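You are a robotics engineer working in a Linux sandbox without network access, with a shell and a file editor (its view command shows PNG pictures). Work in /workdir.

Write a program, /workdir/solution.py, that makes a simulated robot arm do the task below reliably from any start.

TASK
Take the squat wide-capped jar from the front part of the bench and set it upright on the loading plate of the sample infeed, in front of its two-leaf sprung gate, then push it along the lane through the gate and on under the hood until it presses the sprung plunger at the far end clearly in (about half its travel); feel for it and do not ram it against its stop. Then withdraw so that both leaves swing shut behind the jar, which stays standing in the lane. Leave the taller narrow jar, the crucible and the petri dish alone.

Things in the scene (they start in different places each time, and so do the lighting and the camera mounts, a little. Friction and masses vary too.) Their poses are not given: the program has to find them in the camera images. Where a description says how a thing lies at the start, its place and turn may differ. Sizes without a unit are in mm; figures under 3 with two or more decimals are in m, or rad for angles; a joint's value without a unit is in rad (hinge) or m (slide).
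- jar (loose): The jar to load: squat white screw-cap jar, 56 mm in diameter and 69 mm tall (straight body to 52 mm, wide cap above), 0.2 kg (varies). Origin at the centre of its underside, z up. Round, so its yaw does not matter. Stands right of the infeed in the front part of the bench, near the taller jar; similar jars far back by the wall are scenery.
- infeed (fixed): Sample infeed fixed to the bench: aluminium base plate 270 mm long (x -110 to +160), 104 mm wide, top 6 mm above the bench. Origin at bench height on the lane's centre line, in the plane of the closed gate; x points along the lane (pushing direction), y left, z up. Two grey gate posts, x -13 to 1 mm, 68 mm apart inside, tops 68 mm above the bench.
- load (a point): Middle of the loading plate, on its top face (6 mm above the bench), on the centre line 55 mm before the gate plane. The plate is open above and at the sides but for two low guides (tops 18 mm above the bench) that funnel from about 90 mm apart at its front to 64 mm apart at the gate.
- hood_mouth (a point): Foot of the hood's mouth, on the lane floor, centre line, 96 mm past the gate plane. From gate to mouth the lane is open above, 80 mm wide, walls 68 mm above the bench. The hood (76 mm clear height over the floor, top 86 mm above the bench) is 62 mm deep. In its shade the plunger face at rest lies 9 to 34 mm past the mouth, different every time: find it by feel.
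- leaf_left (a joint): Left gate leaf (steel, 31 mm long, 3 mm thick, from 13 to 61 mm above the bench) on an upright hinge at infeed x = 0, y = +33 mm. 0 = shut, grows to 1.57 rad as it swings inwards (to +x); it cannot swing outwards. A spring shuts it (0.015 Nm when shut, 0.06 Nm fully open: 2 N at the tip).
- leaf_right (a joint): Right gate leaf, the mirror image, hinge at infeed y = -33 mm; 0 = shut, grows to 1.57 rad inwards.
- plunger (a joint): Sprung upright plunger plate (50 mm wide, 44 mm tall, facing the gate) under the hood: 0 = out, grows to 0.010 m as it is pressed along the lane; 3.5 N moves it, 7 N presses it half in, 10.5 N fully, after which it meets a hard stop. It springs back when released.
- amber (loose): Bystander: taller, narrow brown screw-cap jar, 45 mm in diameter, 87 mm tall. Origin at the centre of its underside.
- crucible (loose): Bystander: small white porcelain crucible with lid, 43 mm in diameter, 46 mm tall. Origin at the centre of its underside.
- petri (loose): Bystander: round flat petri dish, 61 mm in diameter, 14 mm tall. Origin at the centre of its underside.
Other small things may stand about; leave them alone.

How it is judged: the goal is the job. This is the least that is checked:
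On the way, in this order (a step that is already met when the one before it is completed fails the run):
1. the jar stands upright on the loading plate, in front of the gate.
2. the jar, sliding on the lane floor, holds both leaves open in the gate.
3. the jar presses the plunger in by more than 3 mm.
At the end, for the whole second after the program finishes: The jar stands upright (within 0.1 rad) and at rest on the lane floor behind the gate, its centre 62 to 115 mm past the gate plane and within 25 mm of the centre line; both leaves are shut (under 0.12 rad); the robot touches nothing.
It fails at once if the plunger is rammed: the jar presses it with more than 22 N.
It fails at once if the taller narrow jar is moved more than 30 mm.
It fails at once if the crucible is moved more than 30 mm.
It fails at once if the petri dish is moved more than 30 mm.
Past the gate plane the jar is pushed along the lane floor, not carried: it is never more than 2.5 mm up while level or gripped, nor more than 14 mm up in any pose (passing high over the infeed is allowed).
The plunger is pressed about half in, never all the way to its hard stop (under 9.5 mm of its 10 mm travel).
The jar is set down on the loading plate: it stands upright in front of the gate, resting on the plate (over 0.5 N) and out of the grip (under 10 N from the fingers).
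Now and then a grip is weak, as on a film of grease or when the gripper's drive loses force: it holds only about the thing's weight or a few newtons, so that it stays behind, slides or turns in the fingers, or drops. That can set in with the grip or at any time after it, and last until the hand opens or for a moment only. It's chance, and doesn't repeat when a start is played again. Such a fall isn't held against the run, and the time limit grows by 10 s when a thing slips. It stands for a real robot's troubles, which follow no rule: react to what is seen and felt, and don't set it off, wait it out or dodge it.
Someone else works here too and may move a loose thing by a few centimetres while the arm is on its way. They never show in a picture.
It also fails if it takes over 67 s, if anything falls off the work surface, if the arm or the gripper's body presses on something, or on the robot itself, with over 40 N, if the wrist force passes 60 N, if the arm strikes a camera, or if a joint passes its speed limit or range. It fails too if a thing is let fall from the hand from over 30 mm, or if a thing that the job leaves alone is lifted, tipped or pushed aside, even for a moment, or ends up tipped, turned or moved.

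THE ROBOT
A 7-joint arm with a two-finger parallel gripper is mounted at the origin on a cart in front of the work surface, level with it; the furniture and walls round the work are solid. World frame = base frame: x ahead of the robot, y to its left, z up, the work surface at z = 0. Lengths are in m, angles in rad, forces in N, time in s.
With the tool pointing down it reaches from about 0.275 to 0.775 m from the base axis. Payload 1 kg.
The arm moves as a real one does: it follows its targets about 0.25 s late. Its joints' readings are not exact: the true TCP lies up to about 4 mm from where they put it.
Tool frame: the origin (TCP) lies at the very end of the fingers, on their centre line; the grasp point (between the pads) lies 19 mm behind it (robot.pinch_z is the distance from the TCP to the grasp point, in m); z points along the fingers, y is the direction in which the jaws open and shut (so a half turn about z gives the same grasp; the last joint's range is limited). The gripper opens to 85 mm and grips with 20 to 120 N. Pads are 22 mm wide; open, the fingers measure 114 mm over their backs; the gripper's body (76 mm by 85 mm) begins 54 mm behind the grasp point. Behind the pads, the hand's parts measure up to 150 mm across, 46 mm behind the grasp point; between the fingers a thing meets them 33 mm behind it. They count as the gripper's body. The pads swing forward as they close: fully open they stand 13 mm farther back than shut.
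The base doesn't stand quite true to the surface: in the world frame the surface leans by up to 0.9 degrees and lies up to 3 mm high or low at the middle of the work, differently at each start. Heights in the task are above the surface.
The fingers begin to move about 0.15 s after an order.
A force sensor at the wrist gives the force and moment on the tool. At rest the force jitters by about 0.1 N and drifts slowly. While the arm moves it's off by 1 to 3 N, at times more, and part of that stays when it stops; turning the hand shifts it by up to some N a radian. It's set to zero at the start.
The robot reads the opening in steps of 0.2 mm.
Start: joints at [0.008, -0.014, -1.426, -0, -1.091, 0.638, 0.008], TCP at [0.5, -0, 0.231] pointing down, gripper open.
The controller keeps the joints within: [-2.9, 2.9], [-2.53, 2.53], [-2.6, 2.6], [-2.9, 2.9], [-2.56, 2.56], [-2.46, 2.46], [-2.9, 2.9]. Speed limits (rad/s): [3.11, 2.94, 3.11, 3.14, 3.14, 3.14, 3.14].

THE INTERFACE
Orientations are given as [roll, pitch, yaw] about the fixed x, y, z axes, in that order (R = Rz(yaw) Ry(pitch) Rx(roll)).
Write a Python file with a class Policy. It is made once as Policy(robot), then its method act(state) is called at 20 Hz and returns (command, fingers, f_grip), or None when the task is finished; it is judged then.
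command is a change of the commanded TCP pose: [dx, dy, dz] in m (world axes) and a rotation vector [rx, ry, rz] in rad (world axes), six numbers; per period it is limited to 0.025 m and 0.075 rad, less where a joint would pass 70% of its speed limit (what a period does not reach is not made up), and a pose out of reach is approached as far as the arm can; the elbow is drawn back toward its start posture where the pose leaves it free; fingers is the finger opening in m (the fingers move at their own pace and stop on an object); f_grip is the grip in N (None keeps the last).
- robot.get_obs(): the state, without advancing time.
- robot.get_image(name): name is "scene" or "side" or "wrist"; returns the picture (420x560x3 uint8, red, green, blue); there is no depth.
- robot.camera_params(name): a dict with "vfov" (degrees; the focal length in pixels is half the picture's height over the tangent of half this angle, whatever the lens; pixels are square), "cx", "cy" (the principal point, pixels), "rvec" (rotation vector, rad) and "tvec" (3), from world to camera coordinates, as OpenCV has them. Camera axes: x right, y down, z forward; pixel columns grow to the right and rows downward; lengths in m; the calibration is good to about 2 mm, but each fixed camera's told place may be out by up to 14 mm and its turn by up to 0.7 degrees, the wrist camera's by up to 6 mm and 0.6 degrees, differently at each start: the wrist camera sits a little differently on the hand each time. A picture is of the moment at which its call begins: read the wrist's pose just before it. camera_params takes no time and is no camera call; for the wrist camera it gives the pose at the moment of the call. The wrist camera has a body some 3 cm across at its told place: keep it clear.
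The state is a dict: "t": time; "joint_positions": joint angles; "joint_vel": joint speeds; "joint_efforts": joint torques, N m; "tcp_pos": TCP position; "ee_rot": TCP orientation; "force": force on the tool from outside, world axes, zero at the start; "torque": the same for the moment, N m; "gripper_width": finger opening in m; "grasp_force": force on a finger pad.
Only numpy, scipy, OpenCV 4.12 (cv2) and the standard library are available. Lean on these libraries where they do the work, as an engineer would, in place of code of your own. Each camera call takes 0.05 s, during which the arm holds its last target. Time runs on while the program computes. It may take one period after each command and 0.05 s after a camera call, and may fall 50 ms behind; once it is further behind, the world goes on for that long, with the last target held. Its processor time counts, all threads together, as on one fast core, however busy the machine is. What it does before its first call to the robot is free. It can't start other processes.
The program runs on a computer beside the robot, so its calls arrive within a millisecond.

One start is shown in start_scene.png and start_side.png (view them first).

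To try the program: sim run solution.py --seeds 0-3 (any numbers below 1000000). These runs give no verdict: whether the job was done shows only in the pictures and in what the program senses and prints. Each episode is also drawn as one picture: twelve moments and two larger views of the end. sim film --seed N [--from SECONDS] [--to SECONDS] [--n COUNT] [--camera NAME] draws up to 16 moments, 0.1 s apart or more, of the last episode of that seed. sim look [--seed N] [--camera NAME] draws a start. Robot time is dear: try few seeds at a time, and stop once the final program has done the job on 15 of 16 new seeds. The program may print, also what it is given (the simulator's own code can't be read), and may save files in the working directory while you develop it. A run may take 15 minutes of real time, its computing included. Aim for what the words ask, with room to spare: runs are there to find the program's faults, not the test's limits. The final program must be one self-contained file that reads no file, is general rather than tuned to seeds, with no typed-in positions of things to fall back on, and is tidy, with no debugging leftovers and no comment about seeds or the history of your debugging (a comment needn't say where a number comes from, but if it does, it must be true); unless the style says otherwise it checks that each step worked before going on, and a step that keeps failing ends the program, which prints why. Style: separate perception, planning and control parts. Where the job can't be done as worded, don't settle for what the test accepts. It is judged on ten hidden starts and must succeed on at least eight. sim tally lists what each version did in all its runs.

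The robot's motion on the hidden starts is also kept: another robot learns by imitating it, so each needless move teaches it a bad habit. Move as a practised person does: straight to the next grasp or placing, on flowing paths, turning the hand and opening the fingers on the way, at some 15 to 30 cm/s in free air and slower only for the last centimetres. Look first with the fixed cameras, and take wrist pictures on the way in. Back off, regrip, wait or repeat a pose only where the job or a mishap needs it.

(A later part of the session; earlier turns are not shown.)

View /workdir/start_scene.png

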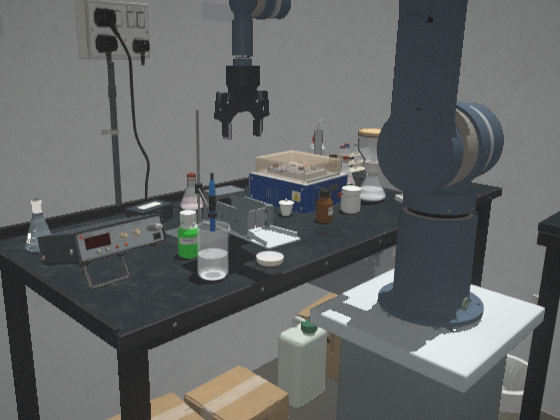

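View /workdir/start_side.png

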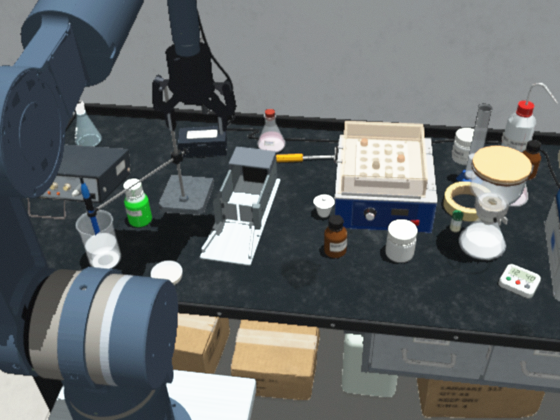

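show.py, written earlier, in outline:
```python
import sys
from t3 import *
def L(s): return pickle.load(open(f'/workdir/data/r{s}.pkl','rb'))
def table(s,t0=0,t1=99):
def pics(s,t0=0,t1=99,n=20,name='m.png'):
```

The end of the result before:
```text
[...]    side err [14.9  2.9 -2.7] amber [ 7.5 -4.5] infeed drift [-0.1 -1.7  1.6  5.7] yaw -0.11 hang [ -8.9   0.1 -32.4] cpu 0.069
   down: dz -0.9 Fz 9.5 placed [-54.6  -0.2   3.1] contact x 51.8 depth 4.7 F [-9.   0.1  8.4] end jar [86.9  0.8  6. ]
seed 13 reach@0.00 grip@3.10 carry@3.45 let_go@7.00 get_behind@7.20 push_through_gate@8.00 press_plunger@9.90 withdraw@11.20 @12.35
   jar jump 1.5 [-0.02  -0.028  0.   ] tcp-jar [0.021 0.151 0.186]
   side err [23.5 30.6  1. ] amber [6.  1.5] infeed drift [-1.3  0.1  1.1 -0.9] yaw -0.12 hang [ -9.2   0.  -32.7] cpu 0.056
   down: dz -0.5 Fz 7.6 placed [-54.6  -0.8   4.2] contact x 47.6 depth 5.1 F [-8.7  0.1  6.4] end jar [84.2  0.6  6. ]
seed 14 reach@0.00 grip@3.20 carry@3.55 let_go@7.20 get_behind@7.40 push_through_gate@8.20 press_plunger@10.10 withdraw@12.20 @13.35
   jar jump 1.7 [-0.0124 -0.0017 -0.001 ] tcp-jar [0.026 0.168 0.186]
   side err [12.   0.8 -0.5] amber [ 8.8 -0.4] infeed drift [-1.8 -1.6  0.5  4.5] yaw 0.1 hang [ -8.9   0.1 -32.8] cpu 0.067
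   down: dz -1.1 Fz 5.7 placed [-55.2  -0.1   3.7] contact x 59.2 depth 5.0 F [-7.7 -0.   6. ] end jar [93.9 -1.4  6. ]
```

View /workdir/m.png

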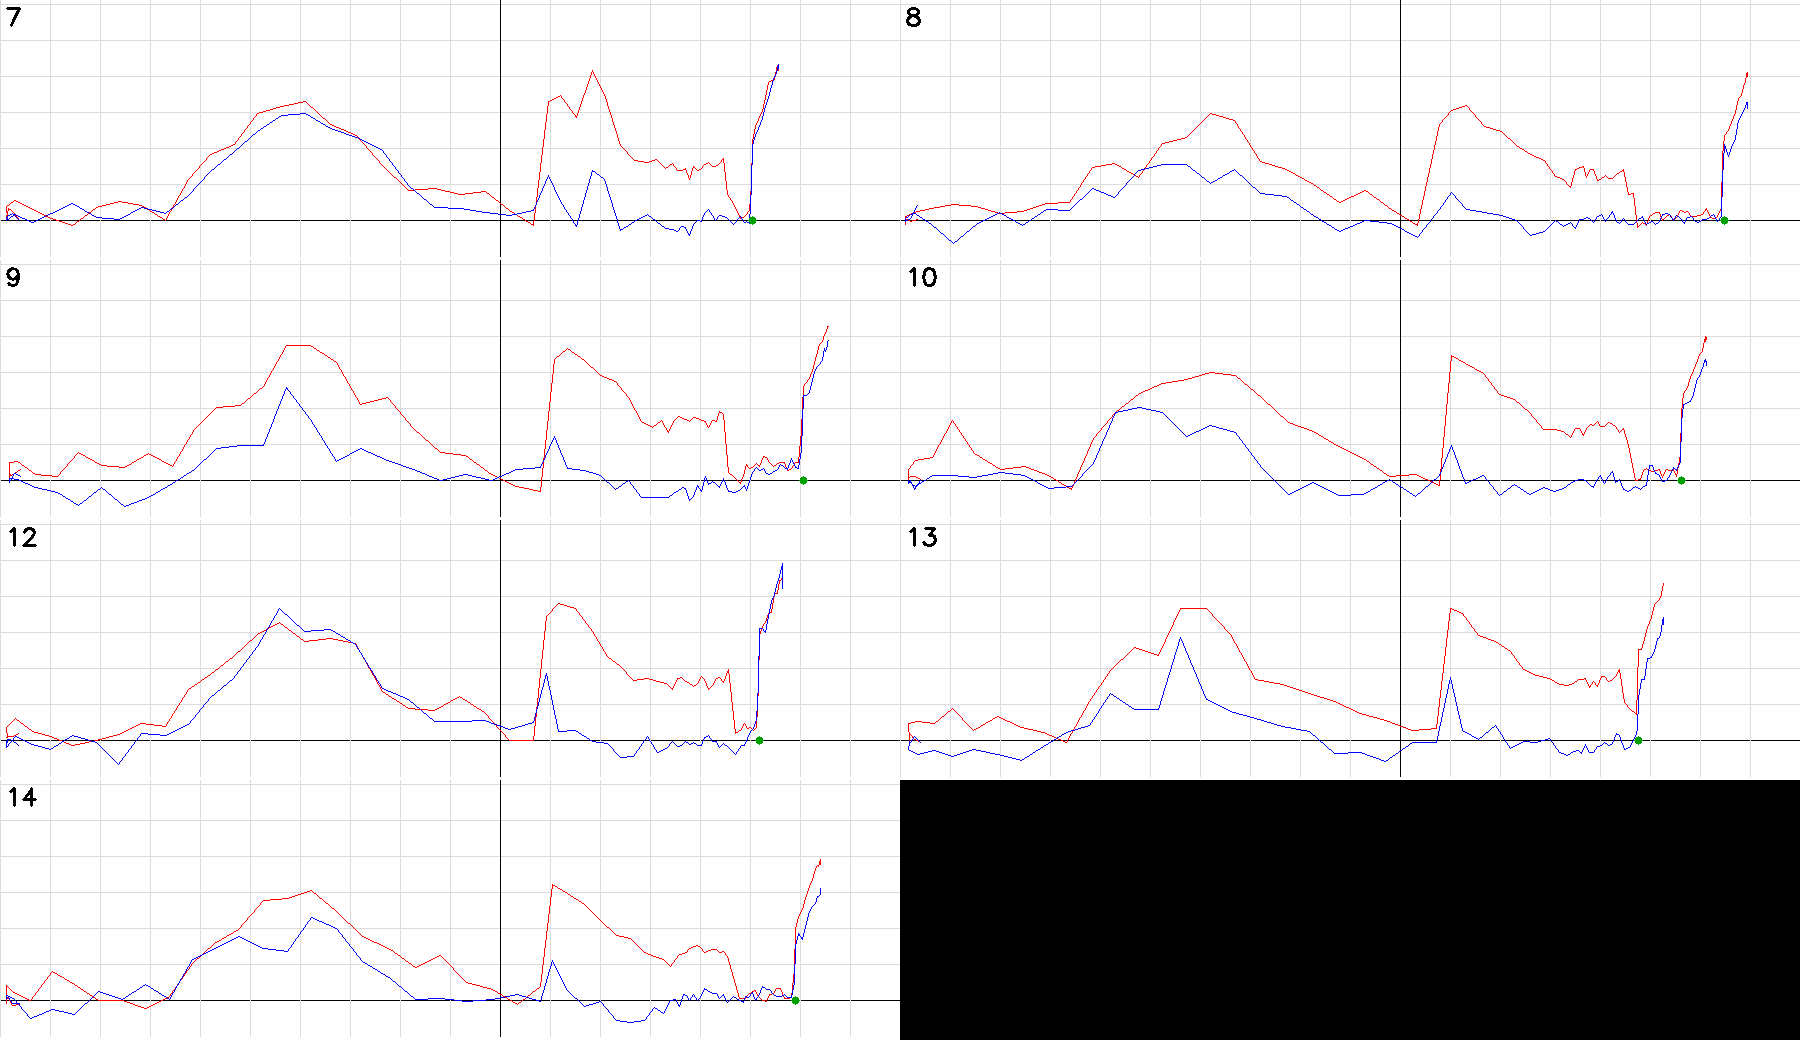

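```bash
cd /workdir; python3 show.py table 11 4.3 7.5 | cut -c1-170; python3 show.py pics 11 3 7.6 20
```

View /workdir/m.png

```text
 4.30 carry/follow     c -73.7  -97.9   76.6 p -90.9 -170.9   76.4 F  -0.9   -0.1   -5.1 w54.1 g 42 J -99.5 -170.1   45.1 I 505.2 -120.4   -2.1   98.1 18
 4.40 carry/follow     c -70.9  -87.2   76.9 p -85.4 -150.3   77.6 F   0.6    0.6   -2.1 w54.1 g 42 J -99.5 -170.1   45.1 I 505.2 -120.4   -2.1   98.1 1
 4.45 carry/follow     c -68.2  -76.6   77.2 p -82.8 -140.4   78.0 F  -0.6    0.4   -2.1 w54.1 g 42 J -99.5 -170.1   45.1 I 505.2 -120.4   -2.1   98.1 2
 4.50 carry/follow     c -62.7  -55.3   77.7 p -80.0 -130.2   78.5 F  -0.8   -1.3   -2.2 w54.1 g 42 J -88.5 -129.6   47.3 I 505.2 -120.4   -2.1   98.1 15
 4.60 carry/follow     c -60.0  -44.7   78.0 p -74.4 -108.5   79.1 F  -1.0    1.4   -2.1 w54.1 g 42 J -88.5 -129.6   47.3 I 505.2 -120.4   -2.1   98.1 1
 4.65 carry/follow     c -57.2  -34.0   78.2 p -71.9  -98.4   79.4 F  -0.8   -0.3   -2.6 w54.1 g 42 J -88.5 -129.6   47.3 I 505.2 -120.4   -2.1   98.1 3
 4.70 carry/follow     c -52.7  -16.2   78.6 p -69.1  -88.0   79.7 F  -1.3   -0.4   -3.3 w54.1 g 42 J -77.6  -87.6   48.4 I 505.2 -120.4   -2.1   98.1 16
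 4.80 carry/follow     c -51.0   -9.9   78.0 p -63.5  -66.1   80.2 F  -0.3    0.9   -2.1 w54.1 g 42 J -77.6  -87.6   48.4 I 505.2 -120.4   -2.1   98.1 2
 4.85 carry/follow     c -49.9   -5.5   76.4 p -61.0  -56.0   80.5 F   0.2    0.0   -2.3 w54.1 g 42 J -77.6  -87.6   48.4 I 505.2 -120.4   -2.1   98.1 1
 4.90 carry/follow     c -48.7   -1.1   69.2 p -58.5  -46.3   80.7 F  -0.8    0.6   -2.5 w54.1 g 42 J -67.0  -46.1   49.4 I 505.2 -120.4   -2.1   98.1 17
 5.00 carry/follow     c -48.5   -0.3   63.0 p -53.9  -28.3   80.6 F   0.1   -1.6   -2.3 w54.1 g 42 J -67.0  -46.1   49.4 I 505.2 -120.4   -2.1   98.1 1
 5.05 carry/follow     c -48.5   -0.1   57.4 p -52.1  -21.4   80.1 F  -1.0   -0.4   -1.9 w54.1 g 42 J -67.0  -46.1   49.4 I 505.2 -120.4   -2.1   98.1 2
 5.10 carry/follow     c -48.4   -0.1   49.1 p -50.5  -15.9   78.7 F  -0.9    0.5   -1.0 w54.1 g 42 J -59.1  -15.7   47.4 I 505.2 -120.4   -2.1   98.1 16
 5.20 carry/follow     c -48.4   -0.1   46.0 p -49.8   -7.5   72.2 F   0.0    1.0   -2.9 w54.1 g 42 J -59.1  -15.7   47.4 I 505.2 -120.4   -2.1   98.1 3
 5.25 carry/follow     c -48.4   -0.1   43.5 p -49.1   -5.5   69.1 F  -0.2   -0.1   -1.9 w54.1 g 42 J -59.1  -15.7   47.4 I 505.2 -120.4   -2.1   98.1 2
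 5.30 carry/follow     c -48.3   -0.2   39.8 p -48.2   -4.4   65.5 F  -0.2   -0.2   -1.9 w54.1 g 42 J -57.0   -4.2   34.3 I 505.2 -120.4   -2.1   98.1 17
 5.40 carry/follow     c -48.3   -0.2   38.4 p -48.2   -2.7   56.9 F   0.2    0.0   -1.9 w54.1 g 42 J -57.0   -4.2   34.3 I 505.2 -120.4   -2.1   98.1 1
 5.45 carry/follow     c -48.3   -0.2   37.7 p -48.6   -2.1   52.8 F  -0.0    0.3   -2.6 w54.1 g 42 J -57.0   -4.2   34.3 I 505.2 -120.4   -2.1   98.1 1
 5.50 carry/follow     c -48.3   -0.2   37.2 p -48.8   -1.8   49.2 F   0.3    0.2   -2.7 w54.1 g 42 J -57.0   -4.2   34.3 I 505.2 -120.4   -2.1   98.1 1
 5.55 carry/move/follo c -48.3   -0.2   37.0 p -48.9   -1.6   46.3 F   0.2    0.4   -2.4 w54.1 g 42 J -57.0   -4.2   34.3 I 505.2 -120.4   -2.1   98.1 2
 5.60 carry/move/follo c -48.3   -0.2   36.7 p -48.9   -1.5   43.9 F  -0.5   -0.2   -2.4 w54.1 g 42 J -57.0   -4.2   34.3 I 505.2 -120.4   -2.1   98.1 1
 5.65 carry/move/follo c -48.3   -0.2   36.5 p -48.9   -1.5   42.1 F  -0.2    0.3   -3.1 w54.1 g 42 J -57.0   -4.2   34.3 I 505.2 -120.4   -2.1   98.1 1
 5.70 carry/move/follo c -48.3   -0.2   36.2 p -48.9   -1.5   40.7 F  -0.7   -0.8   -2.6 w54.1 g 42 J -57.0   -4.2   34.3 I 505.2 -120.4   -2.1   98.1 1
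 5.75 carry/move/follo c -48.3   -0.2   35.9 p -48.8   -1.5   39.7 F  -0.4   -0.5   -2.3 w54.1 g 42 J -57.0   -4.2   34.3 I 505.2 -120.4   -2.1   98.1 1
 5.80 carry/move/follo c -48.3   -0.2   35.4 p -48.7   -1.5   39.0 F  -0.1   -0.6   -2.5 w54.1 g 42 J -57.0   -4.2   34.3 I 505.2 -120.4   -2.1   98.1 2
 5.85 carry/move/follo c -48.3   -0.2   34.9 p -48.6   -1.5   38.5 F  -0.2   -0.5   -2.2 w54.1 g 42 J -57.0   -4.2   34.3 I 505.2 -120.4   -2.1   98.1 1
 5.90 carry/move/follo c -48.3   -0.2   34.4 p -48.3   -1.3   38.1 F   0.1   -0.1   -2.1 w54.1 g 42 J -57.0   -4.2   34.3 I 505.2 -120.4   -2.1   98.1 2
 5.95 carry/move/follo c -48.3   -0.2   33.9 p -48.1   -1.0   37.6 F   0.1   -0.2   -2.3 w54.1 g 42 J -57.0   -4.2   34.3 I 505.2 -120.4   -2.1   98.1 1
 6.00 carry/move/follo c -48.3   -0.2   33.4 p -48.0   -0.9   37.1 F  -0.2   -0.2   -2.4 w54.1 g 42 J -57.0   -4.2   34.3 I 505.2 -120.4   -2.1   98.1 1
 6.05 carry/move/follo c -48.3   -0.2   32.9 p -48.0   -0.8   36.6 F  -0.1   -0.2   -2.3 w54.1 g 42 J -57.0   -4.2   34.3 I 505.2 -120.4   -2.1   98.1 1
 6.10 carry/move/follo c -48.3   -0.2   32.4 p -48.0   -0.7   36.1 F  -0.4   -0.2   -2.0 w54.1 g 42 J -57.0   -4.2   34.3 I 505.2 -120.4   -2.1   98.1 1
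 6.15 carry/move/follo c -48.3   -0.2   31.9 p -48.0   -0.6   35.5 F   0.0   -0.0   -1.9 w54.1 g 42 J -57.0   -4.2   34.3 I 505.2 -120.4   -2.1   98.1 2
 6.20 carry/move/follo c -48.3   -0.2   31.4 p -48.0   -0.5   35.0 F  -0.3   -0.1   -2.1 w54.1 g 42 J -57.0   -4.2   34.3 I 505.2 -120.4   -2.1   98.1 1
 6.25 carry/move/follo c -48.3   -0.2   30.9 p -48.0   -0.4   34.4 F  -0.0   -0.2   -2.4 w54.1 g 42 J -57.0   -4.2   34.3 I 505.2 -120.4   -2.1   98.1 1
 6.30 carry/move/follo c -48.3   -0.2   30.4 p -48.0   -0.4   33.9 F  -0.1   -0.2   -2.4 w54.1 g 42 J -57.0   -4.2   34.3 I 505.2 -120.4   -2.1   98.1 2
 6.35 carry/move/follo c -48.3   -0.2   30.1 p -48.0   -0.4   33.4 F  -0.3   -0.5   -2.5 w54.1 g 42 J -57.0   -4.2   34.3 I 505.2 -120.4   -2.1   98.1 1
 6.40 carry/move/follo c -48.3   -0.2   29.9 p -47.9   -0.3   32.9 F  -0.1   -0.2   -2.4 w54.1 g 42 J -57.0   -4.2   34.3 I 505.2 -120.4   -2.1   98.1 2
 6.45 carry/move/follo c -48.3   -0.2   29.6 p -47.9   -0.3   32.4 F  -0.5   -0.2   -2.1 w54.1 g 42 J -57.0   -4.2   34.3 I 505.2 -120.4   -2.1   98.1 2
 6.50 carry/move/follo c -48.3   -0.2   29.4 p -48.0   -0.3   31.9 F  -0.6    0.0   -2.5 w54.1 g 42 J -57.0   -4.2   34.3 I 505.2 -120.4   -2.1   98.1 1
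 6.55 carry/halt       c -47.8   -0.3   31.7 p -47.8   -0.3   31.7 F  -1.0    0.7    4.1 w54.1 g 43 J -57.0   -4.2   34.3 I 505.2 -120.4   -2.1   98.1 0
 6.60 let_go/wait      c -47.8   -0.3   31.7 p -47.3   -0.5   31.7 F  -0.5    0.4    0.9 w54.1 g 43 J -56.1   -0.3    0.5 I 505.2 -120.4   -2.1   98.1 2
 6.65 let_go/wait      c -47.8   -0.3   31.7 p -47.2   -0.6   31.7 F  -0.8    0.6    2.9 w54.1 g 43 J -56.1   -0.3    0.5 I 505.2 -120.4   -2.1   98.1 1
 6.70 let_go/wait      c -47.8   -0.3   31.7 p -47.2   -0.6   31.6 F  -0.4    0.2   -2.0 w54.4 g 22 J -56.1   -0.3    0.5 I 505.2 -120.4   -2.1   98.1 1
 6.75 let_go/wait      c -47.8   -0.3   31.7 p -47.2   -0.6   31.6 F  -0.3   -0.0   -1.3 w54.4 g 17 J -56.1   -0.3    0.5 I 505.2 -120.4   -2.1   98.1 1
 6.80 reach/follow     c -48.0   -0.3   30.7 p -47.2   -0.6   31.6 F  -0.3    0.0   -0.2 w60.3 g  0 J -56.0   -0.2    0.9 I 505.2 -120.4   -2.1   98.1 30
 6.90 grip             c -48.0   -0.3   30.7 p -47.1   -0.5   31.6 F  -0.3   -0.1    0.1 w70.0 g  0 J -56.0   -0.2    0.9 I 505.2 -120.4   -2.1   98.1 1
 6.95 grip/wait        c -48.0   -0.3   30.7 p -47.1   -0.5   31.7 F  -0.1    0.1   -0.1 w70.0 g  0 J -56.0   -0.2    0.9 I 505.2 -120.4   -2.1   98.1 47
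 7.05 grip/wait        c -48.0   -0.3   30.7 p -47.1   -0.5   31.7 F  -0.4    0.2    0.3 w75.2 g  0 J -56.0   -0.2    0.9 I 505.2 -120.4   -2.1   98.1 0
 7.10 grip/wait        c -48.0   -0.3   30.7 p -47.1   -0.4   31.7 F  -0.4   -0.1   -0.0 w70.2 g  0 J -56.0   -0.2    0.9 I 505.2 -120.4   -2.1   98.1 1
 7.15 grip/wait        c -48.0   -0.3   30.7 p -47.1   -0.4   31.7 F  -0.1    0.2    0.1 w63.2 g  0 J -56.0   -0.2    0.9 I 505.2 -120.4   -2.1   98.1 1
 7.20 grip/wait        c -48.0   -0.3   30.7 p -47.1   -0.4   31.7 F  -0.2    0.0    0.1 w55.8 g  0 J -56.0   -0.2    0.9 I 505.2 -120.4   -2.1   98.1 1
 7.25 carry/halt       c -46.7   -0.7   31.9 p -46.7   -0.7   31.9 F  -0.3    1.5    7.1 w54.1 g 42 J -55.4   -0.5    0.3 I 505.2 -120.4   -2.1   98.1 13
 7.35 let_go/wait      c -46.7   -0.7   31.9 p -46.7   -0.7   31.9 F  -1.1    1.2    7.6 w54.1 g 42 J -55.4   -0.6    0.3 I 505.2 -120.4   -2.1   98.1 2
 7.40 let_go/wait      c -46.7   -0.7   31.9 p -46.7   -0.7   31.9 F  -1.2    1.0    7.7 w54.1 g 42 J -55.4   -0.6    0.3 I 505.2 -120.4   -2.1   98.1 1
 7.45 let_go/wait      c -46.7   -0.7   31.9 p -46.7   -0.7   31.9 F  -1.0    0.9    7.5 w54.1 g 42 J -55.4   -0.6    0.3 I 505.2 -120.4   -2.1   98.1 0
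 7.50 let_go/wait      c -46.7   -0.7   31.9 p -46.7   -0.7   31.9 F  -0.9    0.3    7.3 w54.1 g 42 J -55.4   -0.6    0.3 I 505.2 -120.4   -2.1   98.1 1
```

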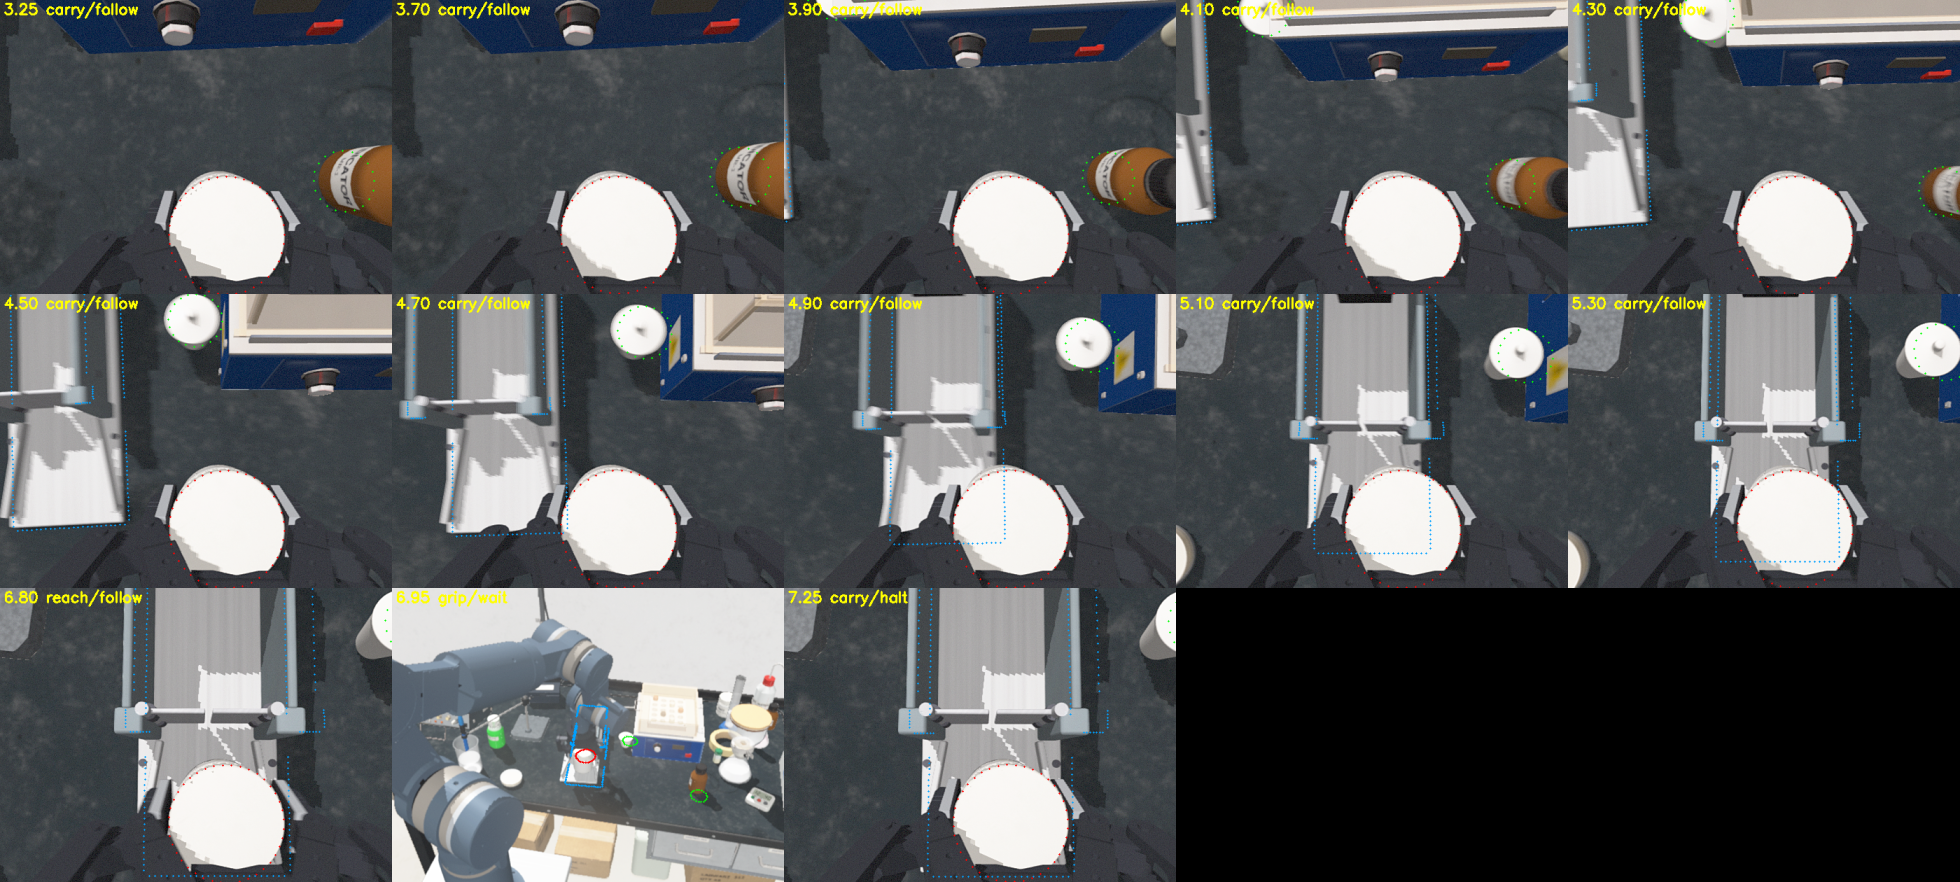

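```bash
cd /workdir; cat > t5.py <<'E'
from show import *
for s in (11,10,13,5,2,9):
  log,P=L(s); I0=log[0]['infeed']; T=np.array([e['st']['t'] for e in log]); X=np.array([e['st']['tcp_pos'] for e in log]); V=np.gradient(X,T,axis=0)
  print('seed',s)
  for c,st,p,im,i in P:
    if c!='wrist' or st['t']>8.5: continue
    tool=Rotation.from_euler('xyz',st['ee_rot']).as_matrix(); v=View(im,p,tool@log[i]['mount'])
    q=fit_infeed(v,I0,[.002,.004,.003,.01],(20,10,5,3),235)
    if q is not None: print(f"  {st['t']:.2f} {log[i]['ph'][:10]:10s}",((q-I0)*1e3).round(1),'v',(V[i]*1e3).round(0),'h',v.eye[2].round(2))
E
python3 t5.py
```

```text
seed 11
  0.05 reach/foll [-0.3 -0.2 -0.6 -0.3] v [ 0. -0.  0.] h 0.37
  0.50 reach/foll [-0.1 -1.   0.3  0. ] v [ -21. -123.  -31.] h 0.37
  0.90 reach/foll [-0.  -2.4  3.1  0.5] v [ -51. -218.  -55.] h 0.36
  1.30 reach/foll [ 1.  -4.8  6.7 -0.1] v [ -42. -226.  -55.] h 0.34
  1.50 reach/foll [ 0.2 -5.4  4.  -0.6] v [ -58. -213.  -45.] h 0.33
  1.70 reach/foll [-0.2 -6.4  3.3 -1.5] v [ -48. -215.  -16.] h 0.33
  4.70 carry/foll [-0.7 -0.7  3.6 -1.3] v [ 34. 216.   6.] h 0.24
  4.90 carry/foll [-0.7 -0.1  4.8 -0.1] v [ 30. 194.   3.] h 0.24
  5.10 carry/foll [-0.5  1.1 -0.7 -4. ] v [ 13. 104. -40.] h 0.24
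  5.30 carry/foll [-0.6  0.5 -2.1 -4.6] v [ 10.  21. -76.] h 0.22
  6.80 reach/foll [-1.   0.6 -1.4 -4. ] v [0. 1. 0.] h 0.19
  7.25 carry/halt [-0.9  0.6 -1.4 -4.4] v [ 6. -3.  3.] h 0.19
  8.05 carry/halt [-0.9  0.6 -1.4 -5. ] v [ 6. -3.  3.] h 0.19
seed 10
  0.05 reach/foll [ 0.3 -0.4 -0.7 -1. ] v [-0. -0.  0.] h 0.37
  0.50 reach/foll [ 0.2 -0.6 -0.9 -1.3] v [ -26. -124.  -23.] h 0.37
  0.90 reach/foll [ 0.3 -1.4 -1.3 -5.2] v [ -51. -220.  -44.] h 0.36
  1.30 reach/foll [ 0.6 -1.7 -1.8 -4.6] v [ -50. -228.  -45.] h 0.35
  1.70 reach/foll [-0.2 -2.6  0.4 -6.2] v [ -46. -232.  -20.] h 0.34
  5.35 carry/foll [-0.4 -2.4  0.2 -5.5] v [ 88. 187.  -2.] h 0.24
  5.55 carry/foll [-0.1 -2.1 -0.4 -4.8] v [146. 134.  -3.] h 0.24
  5.75 carry/foll [-0.2 -2.3 -0.1 -4. ] v [133.  72. -15.] h 0.24
  5.95 carry/foll [-0.2 -2.3 -0.3 -2.3] v [ 45.  24. -84.] h 0.23
  7.70 get_behind [-0.4 -2.3 -0.1 -6.7] v [-79.   8.  -5.] h 0.2
seed 13
  0.05 reach/foll [-0.1 -0.1 -0.3  0.2] v [-0. -0. -0.] h 0.37
  0.50 reach/foll [ 0.1 -0.2 -0.6  0.1] v [  -5. -125.  -21.] h 0.37
  0.90 reach/foll [ 0.1 -0.3 -1.  -1.3] v [ -15. -224.  -49.] h 0.35
  1.30 reach/foll [ 0.3 -0.4 -1.5 -2. ] v [ -17. -232.  -51.] h 0.34
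  5.50 carry/foll [-0.7 -0.8  0.8 -1.6] v [ 91. 190.  -4.] h 0.23
  5.70 carry/foll [-0.6 -0.4  0.5 -0.3] v [131. 155.  -1.] h 0.23
  5.90 carry/foll [-0.7 -0.1  0.8 -1.3] v [121. 101.  -6.] h 0.23
  6.10 carry/foll [-0.9  0.1  0.9 -2.2] v [ 48.  40. -71.] h 0.23
  7.85 get_behind [-1.3  0.1  1.1 -0.7] v [-80.   5.  -4.] h 0.19
seed 5
  0.05 reach/foll [ 0.1 -0.2 -0.4 -0.9] v [-0.  0. -0.] h 0.38
  0.50 reach/foll [ 0.1 -0.3 -0.6 -0.8] v [ -13. -124.  -37.] h 0.37
  0.70 reach/foll [ 0.1 -0.4 -0.6 -0.3] v [ -19. -203.  -47.] h 0.37
  0.90 reach/foll [ 0.5 -0.2  0.3 -0.6] v [ -18. -222.  -56.] h 0.36
  1.10 reach/foll [-3.8 -0.5 -1.  -1.9] v [ -19. -229.  -57.] h 0.35
  1.30 reach/foll [ 0.4 -0.1 -2.3  0.1] v [ -29. -232.  -65.] h 0.34
  1.50 reach/foll [ 8.4 -1.1 -0.7  2.8] v [ -28. -234.  -66.] h 0.33
  4.55 carry/foll [-0.5 -0.7 -0.   3.4] v [  4. 215.   3.] h 0.24
  4.75 carry/foll [-0.8 -0.9  0.4  1.5] v [ 23. 158.  -8.] h 0.24
  4.95 carry/foll [-1.  -0.8  0.1  0.8] v [  3.  62. -62.] h 0.24
  5.15 carry/foll [-1.1 -0.8  0.1  0.6] v [ -6.  16. -88.] h 0.22
  6.75 get_behind [-1.2 -1.1  0.1 -5.8] v [-80.   1.  -2.] h 0.2
seed 2
  0.05 reach/foll [-0.2 -0.  -0.2  0.2] v [ 0. -0.  0.] h 0.37
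  0.50 reach/foll [ 0.  -0.5 -0.1  0.4] v [ -12. -124.  -36.] h 0.37
  0.70 reach/foll [ 0.1 -0.8  0.7  0.9] v [ -23. -201.  -56.] h 0.36
  0.90 reach/foll [-1.5 -1.1 -0.4  0.1] v [ -19. -221.  -62.] h 0.35
  1.10 reach/foll [ 0.3 -1.2 -1.8  1.3] v [ -21. -227.  -64.] h 0.34
  1.30 reach/foll [ 0.8 -1.8 -0.6  1.4] v [ -23. -228.  -73.] h 0.33
  1.50 reach/foll [ 1.  -2.6  0.2  2.4] v [ -21. -225.  -75.] h 0.32
  4.65 carry/foll [-0.3  0.8 -0.1  1.5] v [ -4. 209.   3.] h 0.24
  4.85 carry/foll [-0.5  0.4  0.2  1.4] v [ 16. 138. -17.] h 0.24
  5.05 carry/foll [-0.7  0.2 -0.3  1.3] v [ 22.  43. -74.] h 0.23
  6.85 get_behind [-1.3 -0.  -0.2 -2.5] v [-79.  10.  -0.] h 0.19
seed 9
  0.05 reach/foll [-0.1 -0.1 -0.5 -0.3] v [-0. -0. -0.] h 0.37
  0.50 reach/foll [-0.1 -0.7 -0.6  0.1] v [ -14. -125.  -22.] h 0.37
  0.90 reach/foll [ 0.2 -1.2 -1.  -1. ] v [ -43. -222.  -42.] h 0.36
  1.30 reach/foll [ 0.9 -1.3  0.2 -1.2] v [ -34. -231.  -40.] h 0.34
  1.70 reach/foll [ 1.2 -1.9  0.9 -1.1] v [ -41. -227.  -53.] h 0.34
  6.10 carry/foll [-0.2  0.   1.8  0.2] v [ 99. 192.  -3.] h 0.23
  6.30 carry/foll [-0.3  0.1  2.   0.1] v [ 98. 186.  -4.] h 0.23
  6.50 carry/foll [-0.3  0.2  1.3 -0.5] v [ 76. 105. -23.] h 0.23
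  6.70 carry/foll [-0.6  0.1  1.1 -2.1] v [ 33.  31. -86.] h 0.22
  8.35 get_behind [-1.6 -0.3  1.8  0.8] v [-79.  -8.  -3.] h 0.19
```

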